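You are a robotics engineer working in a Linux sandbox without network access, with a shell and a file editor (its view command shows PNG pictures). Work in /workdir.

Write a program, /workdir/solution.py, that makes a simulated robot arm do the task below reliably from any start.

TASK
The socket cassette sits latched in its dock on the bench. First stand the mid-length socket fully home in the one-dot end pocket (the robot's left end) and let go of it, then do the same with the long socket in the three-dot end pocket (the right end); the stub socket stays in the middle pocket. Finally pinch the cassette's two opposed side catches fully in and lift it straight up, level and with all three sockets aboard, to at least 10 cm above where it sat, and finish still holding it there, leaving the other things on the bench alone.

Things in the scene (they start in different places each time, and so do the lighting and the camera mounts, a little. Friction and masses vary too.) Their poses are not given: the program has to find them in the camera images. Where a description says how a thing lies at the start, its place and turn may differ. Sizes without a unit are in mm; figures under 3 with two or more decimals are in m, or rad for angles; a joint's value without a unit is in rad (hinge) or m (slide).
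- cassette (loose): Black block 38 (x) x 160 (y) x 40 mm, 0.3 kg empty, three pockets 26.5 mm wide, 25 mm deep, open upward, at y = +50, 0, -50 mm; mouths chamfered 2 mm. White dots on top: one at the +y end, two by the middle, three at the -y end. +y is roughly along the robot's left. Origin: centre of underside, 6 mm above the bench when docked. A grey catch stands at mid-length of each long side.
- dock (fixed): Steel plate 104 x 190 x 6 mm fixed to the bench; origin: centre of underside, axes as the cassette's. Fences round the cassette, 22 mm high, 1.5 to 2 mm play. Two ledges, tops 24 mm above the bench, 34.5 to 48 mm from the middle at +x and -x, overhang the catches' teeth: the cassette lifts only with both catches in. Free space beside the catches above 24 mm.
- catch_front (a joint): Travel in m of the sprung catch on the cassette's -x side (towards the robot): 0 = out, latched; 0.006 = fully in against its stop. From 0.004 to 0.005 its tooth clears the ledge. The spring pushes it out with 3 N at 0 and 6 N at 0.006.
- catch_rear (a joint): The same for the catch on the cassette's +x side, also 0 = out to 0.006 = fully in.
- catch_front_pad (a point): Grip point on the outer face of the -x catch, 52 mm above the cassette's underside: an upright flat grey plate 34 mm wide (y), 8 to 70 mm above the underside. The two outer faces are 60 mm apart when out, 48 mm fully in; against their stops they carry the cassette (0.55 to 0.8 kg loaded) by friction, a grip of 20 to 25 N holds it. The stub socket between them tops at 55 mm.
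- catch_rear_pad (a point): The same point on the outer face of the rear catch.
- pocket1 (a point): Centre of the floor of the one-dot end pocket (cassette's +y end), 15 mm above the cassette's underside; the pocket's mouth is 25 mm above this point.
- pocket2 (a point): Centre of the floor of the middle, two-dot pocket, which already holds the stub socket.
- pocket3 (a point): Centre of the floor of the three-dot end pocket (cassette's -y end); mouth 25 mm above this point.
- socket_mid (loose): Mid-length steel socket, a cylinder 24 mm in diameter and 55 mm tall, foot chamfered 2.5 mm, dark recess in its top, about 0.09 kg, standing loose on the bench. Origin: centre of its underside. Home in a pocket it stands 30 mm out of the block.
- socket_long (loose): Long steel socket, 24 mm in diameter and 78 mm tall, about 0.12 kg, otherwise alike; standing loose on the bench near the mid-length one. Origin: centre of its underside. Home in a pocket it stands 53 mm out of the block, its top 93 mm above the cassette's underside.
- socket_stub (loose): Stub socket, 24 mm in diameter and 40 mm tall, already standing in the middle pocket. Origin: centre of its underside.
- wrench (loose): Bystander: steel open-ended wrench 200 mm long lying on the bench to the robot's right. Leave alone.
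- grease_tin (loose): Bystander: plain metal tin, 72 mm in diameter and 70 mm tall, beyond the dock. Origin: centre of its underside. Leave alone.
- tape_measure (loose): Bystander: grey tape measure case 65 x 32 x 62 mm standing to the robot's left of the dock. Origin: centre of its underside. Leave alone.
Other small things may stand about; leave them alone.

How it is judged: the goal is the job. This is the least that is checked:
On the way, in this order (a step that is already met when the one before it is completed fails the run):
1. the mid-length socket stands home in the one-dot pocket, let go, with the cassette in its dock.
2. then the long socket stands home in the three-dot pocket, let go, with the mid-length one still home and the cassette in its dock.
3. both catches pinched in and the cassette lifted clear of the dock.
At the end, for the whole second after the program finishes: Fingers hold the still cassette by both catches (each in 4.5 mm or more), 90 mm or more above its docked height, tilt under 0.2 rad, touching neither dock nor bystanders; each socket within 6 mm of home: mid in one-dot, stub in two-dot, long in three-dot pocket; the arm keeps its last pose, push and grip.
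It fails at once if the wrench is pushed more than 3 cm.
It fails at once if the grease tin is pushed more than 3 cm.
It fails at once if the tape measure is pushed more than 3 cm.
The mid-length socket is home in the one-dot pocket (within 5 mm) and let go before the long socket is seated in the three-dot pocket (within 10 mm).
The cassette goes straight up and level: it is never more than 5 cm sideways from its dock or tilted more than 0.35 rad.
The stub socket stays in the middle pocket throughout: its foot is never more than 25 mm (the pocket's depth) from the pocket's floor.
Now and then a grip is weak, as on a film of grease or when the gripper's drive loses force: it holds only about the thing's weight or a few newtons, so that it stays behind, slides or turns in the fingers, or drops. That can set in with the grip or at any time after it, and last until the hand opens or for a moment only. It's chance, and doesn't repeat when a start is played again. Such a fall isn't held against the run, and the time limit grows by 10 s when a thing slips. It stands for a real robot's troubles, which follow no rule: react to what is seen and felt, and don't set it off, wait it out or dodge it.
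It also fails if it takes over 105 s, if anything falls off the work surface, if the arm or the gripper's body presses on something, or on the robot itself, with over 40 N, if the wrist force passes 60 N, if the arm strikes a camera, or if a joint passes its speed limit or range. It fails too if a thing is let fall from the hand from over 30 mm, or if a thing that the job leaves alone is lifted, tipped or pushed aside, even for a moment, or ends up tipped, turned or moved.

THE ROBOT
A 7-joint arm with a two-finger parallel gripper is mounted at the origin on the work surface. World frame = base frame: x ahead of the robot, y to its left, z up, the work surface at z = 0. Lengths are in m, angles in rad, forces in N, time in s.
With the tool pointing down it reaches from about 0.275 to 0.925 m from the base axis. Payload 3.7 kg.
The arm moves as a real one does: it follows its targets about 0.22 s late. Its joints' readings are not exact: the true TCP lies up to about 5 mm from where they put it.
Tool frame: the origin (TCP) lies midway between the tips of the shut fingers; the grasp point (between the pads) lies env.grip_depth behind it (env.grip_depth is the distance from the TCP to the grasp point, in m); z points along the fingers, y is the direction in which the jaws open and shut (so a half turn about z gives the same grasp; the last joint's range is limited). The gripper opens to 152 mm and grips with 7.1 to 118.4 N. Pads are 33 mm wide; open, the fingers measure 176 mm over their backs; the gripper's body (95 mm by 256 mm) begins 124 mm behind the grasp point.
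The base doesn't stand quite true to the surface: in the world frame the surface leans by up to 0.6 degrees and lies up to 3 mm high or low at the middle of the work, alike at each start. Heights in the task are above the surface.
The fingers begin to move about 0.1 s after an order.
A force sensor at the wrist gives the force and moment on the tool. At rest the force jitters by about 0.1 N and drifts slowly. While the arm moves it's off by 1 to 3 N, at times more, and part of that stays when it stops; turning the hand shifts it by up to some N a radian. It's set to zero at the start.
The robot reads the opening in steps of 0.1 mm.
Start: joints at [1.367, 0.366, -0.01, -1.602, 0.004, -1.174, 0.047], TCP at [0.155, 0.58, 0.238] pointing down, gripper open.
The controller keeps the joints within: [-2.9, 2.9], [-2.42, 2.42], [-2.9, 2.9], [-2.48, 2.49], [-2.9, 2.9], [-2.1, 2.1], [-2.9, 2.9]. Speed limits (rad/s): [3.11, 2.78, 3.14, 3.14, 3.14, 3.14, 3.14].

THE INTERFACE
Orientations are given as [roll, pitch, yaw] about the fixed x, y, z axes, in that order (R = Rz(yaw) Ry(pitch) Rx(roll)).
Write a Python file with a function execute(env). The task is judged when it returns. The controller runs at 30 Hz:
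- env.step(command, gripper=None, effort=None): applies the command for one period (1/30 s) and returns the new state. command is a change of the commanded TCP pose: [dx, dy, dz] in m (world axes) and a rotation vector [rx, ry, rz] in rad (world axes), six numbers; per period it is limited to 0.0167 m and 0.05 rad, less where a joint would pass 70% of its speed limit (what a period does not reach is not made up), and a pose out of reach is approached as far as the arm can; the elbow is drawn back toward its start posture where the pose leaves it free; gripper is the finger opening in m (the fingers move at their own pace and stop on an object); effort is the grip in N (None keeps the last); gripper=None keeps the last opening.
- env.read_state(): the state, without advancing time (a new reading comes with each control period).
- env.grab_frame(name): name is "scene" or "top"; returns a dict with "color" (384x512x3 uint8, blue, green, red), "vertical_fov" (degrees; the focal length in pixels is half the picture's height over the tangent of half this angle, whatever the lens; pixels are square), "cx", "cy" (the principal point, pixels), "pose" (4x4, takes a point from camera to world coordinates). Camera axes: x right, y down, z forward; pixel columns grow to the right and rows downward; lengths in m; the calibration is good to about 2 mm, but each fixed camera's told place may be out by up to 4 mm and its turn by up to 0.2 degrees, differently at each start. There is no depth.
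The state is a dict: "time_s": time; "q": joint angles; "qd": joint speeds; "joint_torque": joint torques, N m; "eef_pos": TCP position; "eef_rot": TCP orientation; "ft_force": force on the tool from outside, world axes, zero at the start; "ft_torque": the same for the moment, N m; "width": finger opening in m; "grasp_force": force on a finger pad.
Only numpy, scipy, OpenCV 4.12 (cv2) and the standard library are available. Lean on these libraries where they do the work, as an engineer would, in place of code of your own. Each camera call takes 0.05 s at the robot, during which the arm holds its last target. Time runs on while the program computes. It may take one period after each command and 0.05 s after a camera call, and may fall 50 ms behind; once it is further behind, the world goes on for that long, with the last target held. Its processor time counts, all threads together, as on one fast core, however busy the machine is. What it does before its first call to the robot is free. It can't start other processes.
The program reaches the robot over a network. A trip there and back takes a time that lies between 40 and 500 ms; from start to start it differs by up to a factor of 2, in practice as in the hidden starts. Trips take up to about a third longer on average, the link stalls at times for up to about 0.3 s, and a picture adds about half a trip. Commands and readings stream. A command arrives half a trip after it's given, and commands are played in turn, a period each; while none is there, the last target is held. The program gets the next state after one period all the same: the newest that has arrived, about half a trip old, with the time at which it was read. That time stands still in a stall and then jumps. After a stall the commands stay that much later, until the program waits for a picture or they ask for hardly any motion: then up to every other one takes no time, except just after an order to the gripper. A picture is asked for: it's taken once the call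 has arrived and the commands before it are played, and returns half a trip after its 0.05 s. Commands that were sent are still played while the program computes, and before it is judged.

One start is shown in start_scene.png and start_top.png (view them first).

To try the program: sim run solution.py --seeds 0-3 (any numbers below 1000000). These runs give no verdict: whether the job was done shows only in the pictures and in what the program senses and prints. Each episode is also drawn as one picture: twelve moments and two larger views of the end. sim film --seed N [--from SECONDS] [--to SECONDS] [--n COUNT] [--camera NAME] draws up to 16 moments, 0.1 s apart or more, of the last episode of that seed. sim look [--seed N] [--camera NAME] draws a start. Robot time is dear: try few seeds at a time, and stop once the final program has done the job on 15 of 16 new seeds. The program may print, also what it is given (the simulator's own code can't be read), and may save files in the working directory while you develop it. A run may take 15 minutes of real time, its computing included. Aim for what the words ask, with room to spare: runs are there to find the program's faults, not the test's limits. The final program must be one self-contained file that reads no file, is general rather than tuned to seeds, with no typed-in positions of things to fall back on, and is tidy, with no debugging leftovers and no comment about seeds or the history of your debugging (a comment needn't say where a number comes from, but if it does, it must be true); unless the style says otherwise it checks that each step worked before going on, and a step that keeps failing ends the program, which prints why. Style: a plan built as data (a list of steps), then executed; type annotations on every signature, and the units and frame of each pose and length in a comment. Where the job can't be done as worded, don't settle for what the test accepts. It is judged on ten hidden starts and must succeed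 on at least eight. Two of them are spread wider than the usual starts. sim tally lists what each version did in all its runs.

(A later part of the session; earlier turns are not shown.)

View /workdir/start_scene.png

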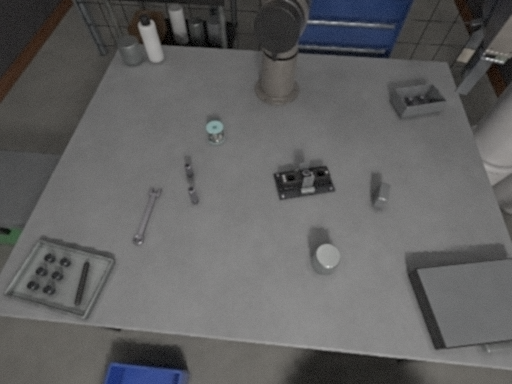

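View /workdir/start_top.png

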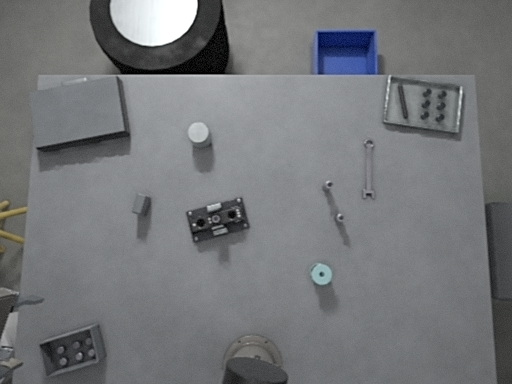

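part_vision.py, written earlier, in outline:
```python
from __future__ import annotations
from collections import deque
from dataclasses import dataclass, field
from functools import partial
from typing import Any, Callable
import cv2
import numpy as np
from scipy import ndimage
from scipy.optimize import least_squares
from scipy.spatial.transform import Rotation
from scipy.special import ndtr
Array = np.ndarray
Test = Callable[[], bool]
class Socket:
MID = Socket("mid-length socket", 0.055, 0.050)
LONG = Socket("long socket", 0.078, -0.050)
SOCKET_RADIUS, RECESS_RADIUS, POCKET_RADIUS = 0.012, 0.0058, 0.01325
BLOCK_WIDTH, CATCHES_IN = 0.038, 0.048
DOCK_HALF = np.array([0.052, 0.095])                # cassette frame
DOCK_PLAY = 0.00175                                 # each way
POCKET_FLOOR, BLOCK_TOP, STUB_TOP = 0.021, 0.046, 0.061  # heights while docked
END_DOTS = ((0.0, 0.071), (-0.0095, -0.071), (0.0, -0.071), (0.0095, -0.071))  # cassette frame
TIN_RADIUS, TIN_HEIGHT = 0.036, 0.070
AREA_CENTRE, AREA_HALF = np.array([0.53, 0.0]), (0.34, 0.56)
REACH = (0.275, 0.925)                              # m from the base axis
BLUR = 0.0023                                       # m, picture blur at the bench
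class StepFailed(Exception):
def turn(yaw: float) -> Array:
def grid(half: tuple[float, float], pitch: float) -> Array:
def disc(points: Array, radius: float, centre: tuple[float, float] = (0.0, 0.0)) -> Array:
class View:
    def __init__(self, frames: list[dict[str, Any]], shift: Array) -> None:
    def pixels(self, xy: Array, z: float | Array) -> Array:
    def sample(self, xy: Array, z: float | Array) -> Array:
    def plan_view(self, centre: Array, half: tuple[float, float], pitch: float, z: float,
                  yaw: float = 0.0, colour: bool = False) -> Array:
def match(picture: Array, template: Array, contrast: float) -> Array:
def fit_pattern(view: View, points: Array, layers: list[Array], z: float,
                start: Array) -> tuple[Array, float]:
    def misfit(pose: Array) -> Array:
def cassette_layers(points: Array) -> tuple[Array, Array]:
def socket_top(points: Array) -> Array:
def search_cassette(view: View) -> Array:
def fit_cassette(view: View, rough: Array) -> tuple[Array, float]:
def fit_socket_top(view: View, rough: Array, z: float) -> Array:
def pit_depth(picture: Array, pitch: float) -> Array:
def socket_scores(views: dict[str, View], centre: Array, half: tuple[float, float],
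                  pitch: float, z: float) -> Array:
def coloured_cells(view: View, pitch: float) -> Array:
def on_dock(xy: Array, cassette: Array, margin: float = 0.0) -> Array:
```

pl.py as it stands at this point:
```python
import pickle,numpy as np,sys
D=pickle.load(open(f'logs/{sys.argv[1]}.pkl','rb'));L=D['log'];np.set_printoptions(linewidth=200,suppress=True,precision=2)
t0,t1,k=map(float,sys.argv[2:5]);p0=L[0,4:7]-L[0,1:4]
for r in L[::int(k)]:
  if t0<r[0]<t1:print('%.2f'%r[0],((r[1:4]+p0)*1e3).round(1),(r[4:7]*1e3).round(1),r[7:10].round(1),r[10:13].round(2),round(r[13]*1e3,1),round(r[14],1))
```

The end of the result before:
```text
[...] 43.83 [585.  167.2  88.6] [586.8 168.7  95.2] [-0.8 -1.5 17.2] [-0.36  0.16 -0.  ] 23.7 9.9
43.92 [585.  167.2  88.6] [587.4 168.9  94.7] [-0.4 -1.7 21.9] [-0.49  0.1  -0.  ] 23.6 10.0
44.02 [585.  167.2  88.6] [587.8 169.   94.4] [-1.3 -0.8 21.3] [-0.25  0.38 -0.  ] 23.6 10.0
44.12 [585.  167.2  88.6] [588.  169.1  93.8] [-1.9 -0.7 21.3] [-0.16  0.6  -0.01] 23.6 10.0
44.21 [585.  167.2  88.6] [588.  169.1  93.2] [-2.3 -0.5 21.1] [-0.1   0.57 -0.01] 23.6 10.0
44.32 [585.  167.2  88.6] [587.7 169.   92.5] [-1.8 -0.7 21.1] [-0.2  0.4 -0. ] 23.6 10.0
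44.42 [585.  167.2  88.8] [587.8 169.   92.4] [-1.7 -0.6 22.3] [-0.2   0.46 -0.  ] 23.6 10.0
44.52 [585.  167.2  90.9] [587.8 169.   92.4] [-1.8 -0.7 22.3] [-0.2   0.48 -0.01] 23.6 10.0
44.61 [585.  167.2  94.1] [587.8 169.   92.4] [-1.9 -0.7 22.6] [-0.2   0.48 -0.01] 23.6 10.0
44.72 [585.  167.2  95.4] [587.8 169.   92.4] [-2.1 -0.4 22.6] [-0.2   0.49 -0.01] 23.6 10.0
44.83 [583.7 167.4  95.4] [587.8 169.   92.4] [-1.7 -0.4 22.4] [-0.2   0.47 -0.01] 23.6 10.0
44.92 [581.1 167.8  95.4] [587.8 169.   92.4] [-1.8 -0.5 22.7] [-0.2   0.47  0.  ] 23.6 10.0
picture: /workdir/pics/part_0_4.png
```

```bash
cd /workdir; cat > part_exp.py <<'E'

def execute(env):
    np.set_printoptions(precision=1,suppress=True)
    arm=Arm(env);job=Job(arm,lookout=np.r_[arm.target,arm.angles[0]]);survey(job)
    T=turn(job.cassette[2]);rec={}
    for s,over in((MID,0),(LONG,.04)):
        xy=job.standing[s];arm.tick(opening=.05);arm.move(np.r_[xy,TRAVEL_Z],job.across,speed=.35);arm.move_z(grip_z(s));arm.settle();arm.close(.024,10);h0=arm.position[:2]-xy
        arm.move_z(grip_z(s)+.1);del job.standing[s]
        p=job.over_cassette(s.pocket_y)+T@[-.11,0]
        if over:arm.move(np.r_[p+[0,over],arm.target[2]])
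        arm.move(np.r_[p,arm.target[2]]);arm.move_z(grip_z(s)+.008);arm.settle();arm.move_z(grip_z(s)-.006,.01,arm.pressed(3));h1=arm.position.copy();arm.open(.05);arm.move_z(TRAVEL_Z)
        rec[s]=(xy,h0,h1)
    V=look_again(job)
    for s,(xy,h0,h1) in rec.items():
        q,sc=find_standing(V,s,job.cassette);f=DBG[-1];e=(q-h1[:2])@T
        print(s.name,'from',xy*1e3,'to',h1[:2]*1e3,'yaw %.2f'%job.cassette[2],'dz %.1f'%((h1[2]-grip_z(s))*1e3),'h0',h0@T*1e3,'ERR',(e+[0,(h0@T)[1]])*1e3,'scene-top',(f[1]-f[0])*1e3)
E
cat part_vision.py part_arm.py part_job.py part_exp.py part_rec.py > exp3.py; sim run exp3.py --seeds 1-5 | grep -v "drawn\|printed\|peaks"
```

```text
seed 1: ran (34.68 s, 0.42 s of it while the program computed)
    mid-length socket from [ 557.4 -157.9] to [476.7 219.4] yaw 0.40 dz -0.8 h0 [0.2 0.5] ERR [-1.7 -5.6] scene-top [0.2 0.1]
    long socket from [ 574.6 -340.2] to [517.6 127.9] yaw 0.40 dz 0.1 h0 [-0.   0.8] ERR [-3.3 -5.7] scene-top [-0.5 -0.3]
    log 99891281
seed 2: ran (33.84 s, 0.42 s of it while the program computed)
    mid-length socket from [ 674.6 -114.7] to [481.7  66.7] yaw -0.37 dz -0.5 h0 [-0.2  0.5] ERR [-4. -1.] scene-top [-0.6 -1. ]
    long socket from [ 403.6 -274.1] to [447.2 -26.5] yaw -0.37 dz 1.3 h0 [-0.8  0.6] ERR [ 0.4 -1.8] scene-top [-0.9 -1.4]
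    log 09417732
seed 3: ran (32.89 s, 0.36 s of it while the program computed)
    mid-length socket from [ 410.  -127.8] to [459.4 180.5] yaw 0.07 dz -0.8 h0 [0.2 0.4] ERR [-2.4 -3.3] scene-top [0.4 1.2]
    long socket from [ 583.2 -172.6] to [466.9  80.8] yaw 0.07 dz -1.0 h0 [-0.3  0.4] ERR [-0.7 -1.6] scene-top [-0.8 -0.7]
    log 67452566
seed 4: ran (33.63 s, 0.38 s of it while the program computed)
    mid-length socket from [ 405.9 -137.7] to [510.8 298.8] yaw -0.38 dz 0.2 h0 [-0.   0.5] ERR [-3.2 -1.7] scene-top [-0.4  1.2]
    long socket from [535.1 -66.9] to [473.7 206.3] yaw -0.38 dz -0.0 h0 [-0.3  0.4] ERR [-4.5 -1.1] scene-top [-0.5  1. ]
    log 75633706
seed 5: ran (34.55 s, 0.53 s of it while the program computed)
    mid-length socket from [ 661.4 -229. ] to [425.5 269.6] yaw -0.20 dz -1.2 h0 [-0.1  0.5] ERR [-1.  -3.5] scene-top [-1.3  1.1]
    long socket from [ 522.3 -171.9] to [407.  172.1] yaw -0.20 dz -0.5 h0 [-0.2  0.5] ERR [ 4.4 -2.8] scene-top [-0.4  1.2]
    log 25218661
5 run
```

```bash
cd /workdir; cat > part_exp.py <<'E'

def execute(env):
    np.set_printoptions(precision=1,suppress=True)
    arm=Arm(env);job=Job(arm,lookout=np.r_[arm.target,arm.angles[0]]);survey(job)
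    yaw=job.cassette[2]
    for s in(MID,LONG):
        xy=job.standing[s];arm.tick(opening=.05);arm.move(np.r_[xy,TRAVEL_Z],yaw,speed=.35);arm.move_z(grip_z(s));arm.settle();arm.close(.024,10);z0=arm.position[2]
        arm.move_z(grip_z(s)+.1);p=job.over_cassette(s.pocket_y)
        arm.move(np.r_[p,arm.target[2]]);arm.move_z(grip_z(s)+BLOCK_TOP+.012);arm.settle()
        arm.look({'scene':0},2);env.tag(dict(s=s.name,L=s.length,py=s.pocket_y,C=job.cassette,shift=job.shifts['scene'],pos=arm.position,z0=z0,yaw=yaw))
        g=arm.pressed(5);f0=arm.force();arm.move_z(grip_z(s)+BLOCK_TOP-.009,.012,g) and arm.settle(g);z=arm.position[2];arm.settle()
        print(s.name,'reached %.1f'%((z0+BLOCK_TOP-z)*1e3),arm.force()-f0);arm.open(.036);arm.wait(.3);arm.move_z(TRAVEL_Z)
    look_again(job)
E
cat part_vision.py part_arm.py part_job.py part_exp.py part_rec.py > exp4.py; sim run exp4.py --seeds 1-8 | grep -v "drawn\|printed\|peaks"
cat > v4.py <<'E'
from part_vision import *
import pickle,glob
def cases():
  for fn in sorted(glob.glob('logs/*.pkl')):
    D=pickle.load(open(fn,'rb'))
    for i,t in D['tags']:
        if isinstance(t,dict): yield fn,D,t,View([f for j,n,f in D['fr'] if j==i and n=='scene'],t['shift'])
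if __name__=='__main__':
  T=[]
  for fn,D,t,v in cases():
    c=v.pixels(t['pos'][:2],.085);im=cv2.getRectSubPix(v.grey,(44,48),tuple(c))
    T.append(cv2.resize(np.clip(im*1.7,0,255).astype(np.uint8),None,fx=8,fy=8,interpolation=cv2.INTER_CUBIC))
  cv2.imwrite('z.png',np.vstack([np.hstack(T[i:i+4]) for i in range(0,16,4)]))
E
python3 v4.py
```

View /workdir/z.png

```text
seed 1: ran (38.03 s, 0.27 s of it while the program computed)
    mid-length socket reached 8.9 [-0.1  1.2  0.6]
    long socket reached 5.9 [ 0.2  2.1 17.6]
    log 99891281
seed 2: ran (36.72 s, 0.27 s of it while the program computed)
    mid-length socket reached 8.8 [0.2 0.9 0.2]
    long socket reached 8.3 [-0.4  0.9  0.3]
    log 09417732
seed 3: ran (34.38 s, 0.3 s of it while the program computed)
    mid-length socket reached 3.1 [-2.5  1.9 21.2]
    long socket reached 2.5 [-1.1  2.3 21.6]
    log 67452566
seed 4: ran (34.8 s, 0.28 s of it while the program computed)
    mid-length socket reached 3.5 [-3.   0.3 22.9]
    long socket reached 2.3 [-1.2  1.9 22.2]
    log 75633706
seed 5: ran (35.73 s, 0.47 s of it while the program computed)
    mid-length socket reached 4.1 [-2.5  0.1 20.4]
    long socket reached 3.0 [-1.5  0.9 20.3]
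    log 25218661
seed 6: ran (34.03 s, 0.33 s of it while the program computed)
    mid-length socket reached 3.6 [-2.3  1.5 21.4]
    long socket reached 2.7 [0.1 2.7 0.7]
    log 18642922
seed 7: ran (36.72 s, 0.28 s of it while the program computed)
    mid-length socket reached 4.5 [-2.7  0.3 20.6]
    long socket reached 7.0 [-0.1  0.1  0.3]
    log 70573803
seed 8: ran (35.18 s, 0.28 s of it while the program computed)
    mid-length socket reached 5.1 [-2.6  1.4 20.9]
    long socket reached 2.4 [-1.5  2.9 20.5]
    log 06708392
8 run
```

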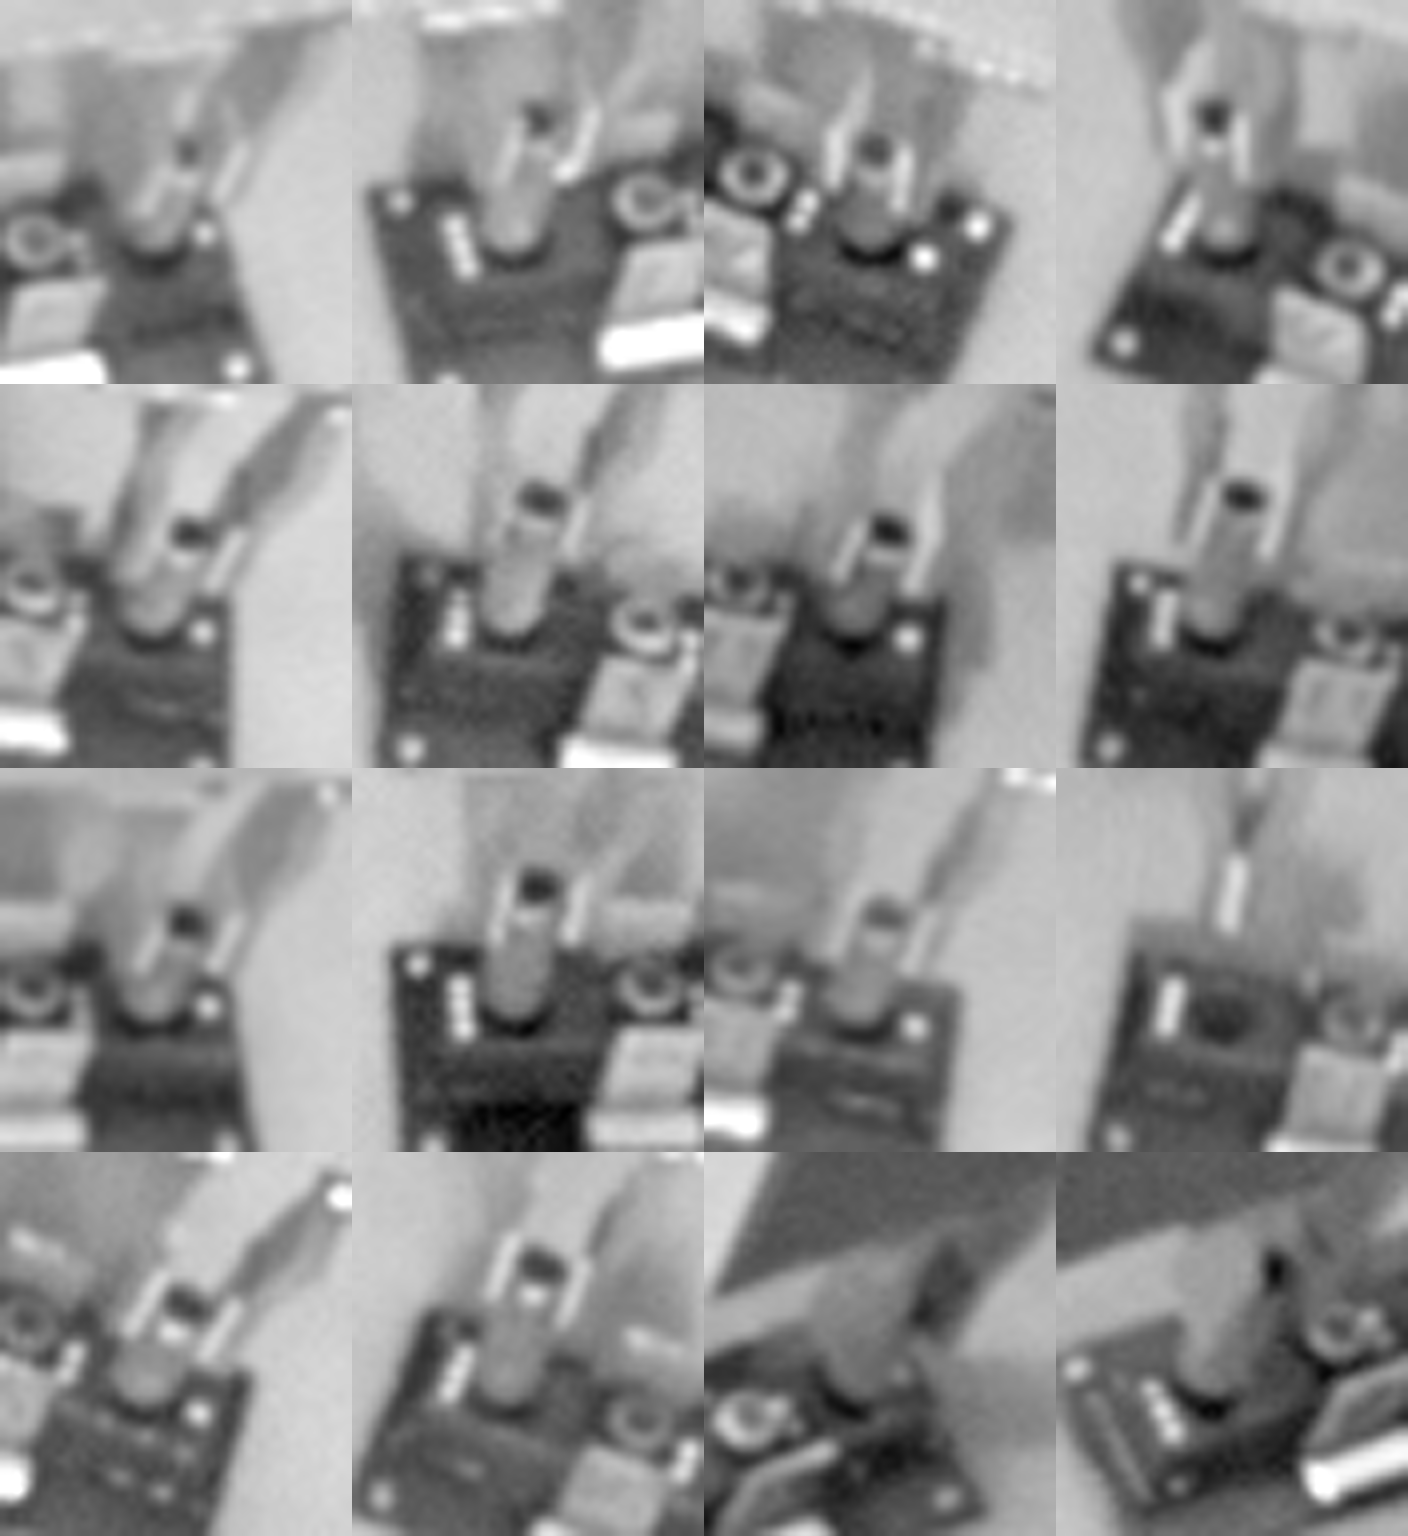

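```bash
cd /workdir; cat > part_foot.py <<'E'


def find_foot(view: View, empty: View, near: Array, z: float) -> tuple[Array, float]:
    """World xy (m) of the foot of a held socket at height z (m), and the fit's quality.

    In a level plane the socket's outline is a round-ended bar that points away from the
    camera; `empty` shows what lies behind it.
    """
    z += FOOT_CHAMFER
    away = near + view.shift - view.eye[:2]
    axes = turn(np.arctan2(away[1], away[0]))
    along, side = (grid((0.014, 0.018), 0.001).reshape(-1, 2) - [0.005, 0.0]).T
    from_axis = np.hypot(np.minimum(along, 0), side)
    keep = from_axis < 0.0185
    points = np.c_[along, side][keep] @ axes.T
    body = ndtr((SOCKET_RADIUS - from_axis[keep]) / BLUR)
    along, side = along[keep] / SOCKET_RADIUS, side[keep] / SOCKET_RADIUS

    def misfit(shift_mm: Array) -> Array:
        xy = near + shift_mm / 1000 + points
        seen = view.sample(xy, z).astype(float)
        layers = np.c_[body, body * side, body * along, 1 - body, (1 - body) * empty.sample(xy, z)]
        weights = np.linalg.lstsq(layers, seen, rcond=None)[0]
        brighter = weights[0] > np.median(seen[body < 0.2])
        return (seen - brighter * layers @ weights - (not brighter) * seen.mean()) / (seen.std() * np.sqrt(len(seen)))

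    start = min(grid((12, 12), 2).reshape(-1, 2), key=lambda shift: np.sum(misfit(shift) ** 2))
    fit = least_squares(lambda d: misfit(start + d - 1), np.ones(2), diff_step=0.05, xtol=1e-2)
    return near + (start + fit.x - 1) / 1000, 1 - 2 * fit.cost
E
cat > t4.py <<'E'
from v4 import *
import time
FOOT_CHAMFER=.0025
exec(open('part_foot.py').read())
np.set_printoptions(precision=1,suppress=True)
T=[]
for fn,D,t,v in cases():
    e=View([f for j,n,f in D['fr'] if j==0 and n=='scene'],t['shift']);z=t['pos'][2]-t['z0'];C=t['C'];R=turn(C[2]);p=C[:2]+R@[0,t['py']]
    t0=time.process_time();xy,q=find_foot(v,e,p,z);t0=time.process_time()-t0
    singles=[(find_foot(View([f],t['shift']),e,p,z)[0]-p)*1e3 for j,n,f in D['fr'] if n=='scene' and (j,t) in [(a,b) for a,b in D['tags'] if b is t]]
    zt=z+t['L'];g=grid((.006,.006),.0005).reshape(-1,2);d=grid((.004,.004),.001).reshape(-1,2);d=d[np.linalg.norm(d,axis=1)<.0045]
    r=xy+g[v.sample(xy+g[:,None]+d,zt).mean(1).argmin()]
    print(fn,t['s'][:4],'foot',(xy-p)*1e3,'|%.1f|'%(np.linalg.norm(xy-p)*1e3),'q %.2f'%q,'recess-foot',(r-xy)*1e3,*singles,'%.2f'%t0)
    c=v.pixels(p,z);im=cv2.resize(np.clip(cv2.getRectSubPix(v.grey,(25,25),tuple(c))*1.7,0,255).astype(np.uint8),None,fx=14,fy=14,interpolation=cv2.INTER_CUBIC);im=cv2.cvtColor(im,8)
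    a=np.linspace(0,6.28,24)
    for P in (v.pixels(xy+.012*np.c_[np.cos(a),np.sin(a)],z+.0025)-c+12.5)*14: cv2.circle(im,tuple(P.astype(int).tolist()),1,(0,0,255),-1)
    T.append(im)
cv2.imwrite('z.png',np.vstack([np.hstack(T[i:i+4]) for i in range(0,16,4)]))
E
OPENBLAS_NUM_THREADS=1 python3 t4.py; python3 pl.py 70573803 17 27 4; sim film --seed 7 --from 20 --to 36 --n 8
```

View /workdir/z.png

```text
logs/06708392.pkl mid- foot [ 3.6 -6.2] |7.2| q 0.92 recess-foot [-5.  5.] [ 3.3 -5.9] [ 3.6 -6.4] 0.20
logs/06708392.pkl long foot [ 1.5 -4. ] |4.3| q 0.97 recess-foot [-2.5  2.5] [ 1.7 -4. ] [ 1.4 -4. ] 0.14
logs/09417732.pkl mid- foot [7.  2.8] |7.6| q 0.90 recess-foot [-6. -5.] [7.1 3. ] [7.1 2.7] 0.21
logs/09417732.pkl long foot [ 0.  -0.5] |0.5| q 0.95 recess-foot [-1.5 -3. ] [ 8.8 -6.3] [ 0.2 -0.3] 0.23
logs/18642922.pkl mid- foot [ 2.6 -4.9] |5.6| q 0.91 recess-foot [-4.5  4. ] [ 2.2 -4.3] [ 2.9 -5.8] 0.20
logs/18642922.pkl long foot [-0.3 -3.1] |3.1| q 0.96 recess-foot [-1.  1.] [ 0.  -2.8] [-0.5 -3.4] 0.17
logs/25218661.pkl mid- foot [ 2.  -6.8] |7.1| q 0.92 recess-foot [-4.   3.5] [ 2.1 -6.8] [ 8.9 -4.4] 0.21
logs/25218661.pkl long foot [ 1.8 -4.5] |4.9| q 0.96 recess-foot [-3.   0.5] [ 8.2 -7.4] [ 1.7 -5. ] 0.20
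logs/67452566.pkl mid- foot [ 8.3 -8.6] |11.9| q 0.90 recess-foot [-6.  6.] [ 8.4 -8.8] [ 7.9 -8.3] 0.25
logs/67452566.pkl long foot [ 1.5 -3.6] |3.9| q 0.98 recess-foot [-2.   1.5] [ 1.4 -3.6] [ 1.8 -3.8] 0.21
logs/70573803.pkl mid- foot [ 0.5 -5. ] |5.0| q 0.97 recess-foot [-2.   1.5] [ 0.7 -5.2] [ 0.5 -4.9] 0.21
logs/70573803.pkl long foot [-7.7 -2.6] |8.2| q 0.96 recess-foot [-6.   4.5] [-7.7 -3.2] [-1.6 -2.3] 0.21
logs/75633706.pkl mid- foot [ 1.4 -4.9] |5.1| q 0.97 recess-foot [-1.   2.5] [ 1.6 -4.8] [ 1.2 -5. ] 0.20
logs/75633706.pkl long foot [ 1.  -4.2] |4.3| q 0.98 recess-foot [-2.   0.5] [ 1.3 -4.3] [ 0.9 -4.2] 0.21
logs/99891281.pkl mid- foot [ 6.2 -6.5] |9.0| q 0.89 recess-foot [2.5 6. ] [ 6.2 -6.3] [ 6.4 -6.5] 0.24
logs/99891281.pkl long foot [-2.  -3.4] |3.9| q 0.94 recess-foot [0. 6.] [-1.7 -3.6] [-2.1 -3.1] 0.23
17.04 [505.5 163.2 125. ] [498.2 190.9 116.6] [-0.2 -0.4  0.9] [-0.03 -0.02  0.01] 36.0 0.0
17.18 [515.  127.9 125. ] [498.3 191.1 123.1] [-0.2 -0.5  1.1] [-0.02 -0.01  0.01] 44.5 0.0
17.31 [527.   83.2 125. ] [498.7 187.8 124.6] [-0.3  1.4  0.6] [0.19 0.09 0.  ] 49.7 0.0
17.44 [539.1  38.6 125. ] [504.3 170.2 125.3] [-0.7  0.3 -0.4] [ 0.16  0.03 -0.  ] 50.0 0.0
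17.57 [551.1  -6.1 125. ] [513.5 137.4 125.9] [-0.7  0.3 -1.1] [ 0.08  0.06 -0.01] 50.0 0.0
17.71 [563.1 -50.7 125. ] [526.3  95.8 128.9] [ 0.3 -1.2 -0.3] [-0.04 -0.02  0.  ] 50.0 0.0
17.84 [575.1 -95.3 125. ] [539.2  52.4 131.9] [-0.5 -0.7 -2.1] [-0.02  0.   -0.  ] 50.0 0.0
17.98 [ 587.1 -140.   125. ] [551.2   7.9 132.2] [ 2.1 -0.7 -0.4] [-0.02  0.01 -0.01] 50.0 0.0
18.11 [ 599.2 -184.6  125. ] [563.2 -36.8 132.2] [-0.2  0.2 -1.2] [ 0. -0. -0.] 50.0 0.0
18.24 [ 610.9 -228.3  125. ] [574.8 -82.6 132.6] [0.9 0.3 1.1] [ 0.   -0.01  0.01] 50.0 0.0
18.38 [ 619.4 -259.9  125. ] [ 585.8 -130.1  133.2] [-1.3  0.3 -0.5] [-0.08  0.02  0.  ] 50.0 0.0
18.51 [ 623.9 -276.7  125. ] [ 597.2 -175.   133.5] [ 0.4 -0.9  1.9] [-0.03 -0.    0.01] 50.0 0.0
18.63 [ 624.7 -279.5  123.6] [ 608.  -214.   133.3] [ 1.4 -1.9 -0.5] [-0.13 -0.04 -0.01] 50.0 0.0
18.77 [ 624.7 -279.5  115.1] [ 616.5 -248.2  132.8] [ 0.6 -2.7 -0.7] [-0.2  -0.04 -0.01] 50.0 0.0
18.91 [ 624.7 -279.5   99.1] [ 621.8 -270.3  131.4] [-1.1 -2.5  1.1] [-0.22 -0.03  0.  ] 50.0 0.0
19.03 [ 624.7 -279.5   80.2] [ 623.9 -276.2  127.2] [ 0.6 -1.   0. ] [-0.11 -0.07 -0.  ] 50.0 0.0
19.18 [ 624.7 -279.5   66.1] [ 624.7 -277.3  119.5] [-0.1 -0.6 -0.1] [-0.01  0.07 -0.  ] 50.0 0.0
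19.30 [ 624.7 -279.5   59.5] [ 629.3 -279.6  107.7] [ 1.  -1.7  0.7] [-0.08 -0.1  -0.01] 50.0 0.0
19.44 [ 624.7 -279.5   59. ] [ 626.8 -279.    87.1] [-0.8 -1.3 -0.6] [-0.03  0.    0.  ] 50.0 0.0
19.57 [ 624.7 -279.5   59. ] [ 625.2 -278.8   71.4] [ 0.4 -0.2 -0.6] [-0.03 -0.02 -0.  ] 50.0 0.0
19.71 [ 624.7 -279.5   59. ] [ 624.8 -278.8   63.1] [-0.2 -0.7 -0.5] [-0.04 -0.02 -0.02] 50.0 0.0
19.83 [ 624.7 -279.5   59. ] [ 625. -279.   61.] [-0.4 -0.1 -0.2] [-0.05 -0.03  0.  ] 50.0 0.0
19.97 [ 624.7 -279.5   59. ] [ 625.1 -279.1   60.4] [-0.4 -0.8 -0. ] [-0.03 -0.01 -0.01] 50.0 0.0
20.11 [ 624.7 -279.5   59. ] [ 625.  -279.1   59.9] [-0.2 -0.4  0.1] [-0.05 -0.02 -0.01] 50.0 0.0
20.24 [ 624.7 -279.5   59. ] [ 624.9 -279.    59.6] [-0.1 -0.2  0.1] [-0.04 -0.02 -0.01] 50.0 0.0
20.38 [ 624.7 -279.5   59. ] [ 624.8 -279.    59.3] [-0.1 -0.5 -0.2] [-0.05 -0.01 -0.01] 48.8 0.0
20.51 [ 624.7 -279.5   59. ] [ 624.7 -278.9   59. ] [-0.4 -0.6  0.1] [-0.06 -0.02 -0.  ] 42.8 0.0
20.63 [ 624.7 -279.5   59. ] [ 624.6 -278.9   58.8] [-0.2 -0.7  0.1] [-0.06 -0.03 -0.01] 36.7 0.0
20.77 [ 624.7 -279.5   59. ] [ 624.5 -278.9   58.5] [-0.3 -0.7  0. ] [-0.05 -0.04 -0.01] 29.4 0.0
20.91 [ 624.7 -279.5   59. ] [ 624.4 -278.8   58.3] [-0.3 -0.4  1.1] [-0.08 -0.01 -0.01] 23.7 10.0
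21.04 [ 624.7 -279.5   59. ] [ 624.6 -278.9   58.2] [-0.4 -0.   4.7] [ 0.12 -0.01  0.  ] 23.7 10.0
21.17 [ 624.7 -279.5   59. ] [ 624.2 -278.8   57.9] [-0.4 -0.5  0.5] [-0.07 -0.02 -0.  ] 23.6 10.0
21.31 [ 624.7 -279.5   61.9] [ 624.  -278.7   57.6] [ 0.  -0.5  0.8] [-0.08 -0.05 -0.  ] 23.6 10.0
21.44 [ 624.7 -279.5   72.3] [ 624.  -278.7   57.5] [-0.1 -0.7  0.5] [-0.11 -0.07 -0.02] 23.6 10.0
21.57 [ 624.7 -279.5   90. ] [ 624.3 -278.7   58.6] [-0.3 -0.7 -1.3] [-0.05 -0.02 -0.02] 23.6 10.0
21.71 [ 624.7 -279.5  109. ] [ 625.4 -279.1   61.6] [-0.2 -1.2 -1.6] [-0.02  0.01 -0.01] 23.6 10.0
21.82 [ 624.7 -279.5  128.1] [ 622.5 -278.    67. ] [-0.1 -1.6 -2.5] [-0.08 -0.03 -0.  ] 23.5 10.0
21.97 [ 624.7 -279.5  145.7] [ 622.2 -278.    84.2] [-1.1 -0.3 -0.5] [-0.08 -0.05  0.01] 10.5 0.0
22.10 [ 624.7 -279.5  156.2] [ 624.3 -278.8  104. ] [ 0.2 -1.3  0.6] [-0.06 -0.03 -0.  ] 0.6 0.0
22.24 [ 624.4 -278.7  159. ] [ 624.9 -279.   124.3] [-0.3 -0.5  1. ] [-0.04 -0.03 -0.  ] 0.5 0.0
22.36 [ 620.1 -268.1  159. ] [ 625.2 -279.1  139.5] [ 0.2 -0.7  0.7] [-0.04 -0.01  0.01] 0.5 0.0
22.51 [ 610.9 -245.4  159. ] [ 625.3 -279.2  153. ] [-0.3 -0.9  1.2] [-0.04 -0.01 -0.01] 0.5 0.0
22.62 [ 597.  -211.4  159. ] [ 624.7 -278.5  157.4] [-0.6 -0.5 -0.4] [-0.01  0.02 -0.  ] 0.5 0.0
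22.77 [ 582.3 -175.2  159. ] [ 621.4 -273.5  161.4] [ 0.9 -2.   0.4] [-0.29 -0.03 -0.01] 0.5 0.0
22.91 [ 567.5 -138.9  159. ] [ 612.6 -250.6  160.4] [-0.2  0.1 -0.1] [-0.18 -0.04 -0.01] 0.5 0.0
23.04 [ 552.8 -102.6  159. ] [ 601.4 -219.7  161. ] [-0.3 -1.5 -1. ] [-0.08 -0.06 -0.01] 0.5 0.0
23.17 [538.1 -66.3 159. ] [ 588.7 -187.9  161.7] [-0.8 -0.6  0.2] [-0.05 -0.04 -0.  ] 0.5 0.0
23.31 [523.3 -30.  159. ] [ 573.6 -150.2  162.1] [-1.2 -0.8 -1.3] [-0.05 -0.02 -0.  ] 0.5 0.0
23.44 [508.6   6.2 159. ] [ 559.2 -113.5  162.2] [ 0.1 -0.6 -0.5] [-0.03 -0.02 -0.01] 0.5 0.0
23.57 [493.8  42.5 159. ] [544.5 -77.2 162.2] [ 0.  -0.7  1.9] [-0.01 -0.03 -0.  ] 0.5 0.0
23.70 [482.1  71.2 159. ] [530.6 -43.9 162.2] [-0.5 -0.5  0.1] [-0.02 -0.02 -0.  ] 0.5 0.0
23.84 [475.4  87.9 159. ] [514.5  -7.2 162.3] [-1.7 -0.7  0.3] [-0.1  -0.01 -0.01] 0.5 0.0
23.98 [473.5  92.4 158.5] [500.2  28.9 162.2] [ 0.5  0.1 -0.2] [ 0.04  0.02 -0.02] 0.5 0.0
24.11 [473.5  92.4 152. ] [488.   59.4 162.3] [-0.1  0.3  0.3] [ 0.11  0.03 -0.  ] 0.5 0.0
24.24 [473.5  92.4 138. ] [479.8  79.3 162.1] [-0.5  0.3  1. ] [ 0.1   0.03 -0.01] 0.5 0.0
24.37 [473.5  92.4 124. ] [476.4  88.6 160.5] [-0.5 -0.3  0.8] [0.04 0.03 0.01] 0.5 0.0
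24.50 [473.5  92.4 117.5] [476.   93.7 157.4] [-0.3  0.4  1.3] [ 0.05  0.03 -0.01] 0.5 0.0
24.64 [473.5  92.4 117. ] [475.8  93.9 145. ] [-0.9 -0.5  0.5] [-0.03 -0.01 -0.  ] 0.5 0.0
24.77 [473.5  92.4 117. ] [474.4  92.1 129.9] [-0.5 -0.3 -0.3] [-0.04 -0.01 -0.01] 0.5 0.0
24.91 [473.5  92.4 117. ] [473.9  91.4 121.2] [-0.4 -0.9 -0.7] [-0.03 -0.01 -0.  ] 0.5 0.0
25.04 [473.5  92.4 117. ] [473.9  92.2 118.7] [-0.4 -0.7 -0.2] [-0.02 -0.01 -0.01] 0.5 0.0
25.93 [473.5  92.4 116.9] [472.3  92.5 117.1] [-0.1 -0.8  0. ] [-0.03 -0.02  0.  ] 0.5 0.0
26.05 [473.5  92.4 115.6] [472.3  92.5 117.1] [-0.1 -0.7  0.3] [-0.03 -0.02 -0.  ] 0.5 0.0
26.19 [473.5  92.4 114. ] [472.3  92.5 117.1] [-0.2 -0.6  0.3] [-0.02 -0.03  0.  ] 0.5 0.0
26.32 [473.5  92.4 112.5] [472.1  92.4 116.8] [-0.6 -0.4  0.3] [-0.03 -0.   -0.01] 0.5 0.0
26.45 [473.5  92.4 110.9] [472.7  92.6 116. ] [-0.3 -0.5 -0.1] [-0.03 -0.02  0.  ] 0.5 0.0
26.57 [473.5  92.4 109.3] [473.2  92.7 114.8] [ 0.4 -0.4 -0.3] [-0.03 -0.01 -0.  ] 0.5 0.0
26.73 [473.5  92.4 107.7] [473.8  92.9 113.4] [-0.  -0.6 -0. ] [-0.03 -0.01 -0.01] 0.5 0.0
26.86 [473.5  92.4 106.1] [474.5  93.1 112.3] [-0.3 -0.3  0.1] [-0.02 -0.03  0.  ] 0.5 0.0
26.99 [473.5  92.4 104.5] [475.2  93.2 111. ] [-0.4 -0.6 -0.2] [-0.03 -0.01 -0.  ] 0.5 0.0
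picture: /workdir/pics/part_1_7.png
```

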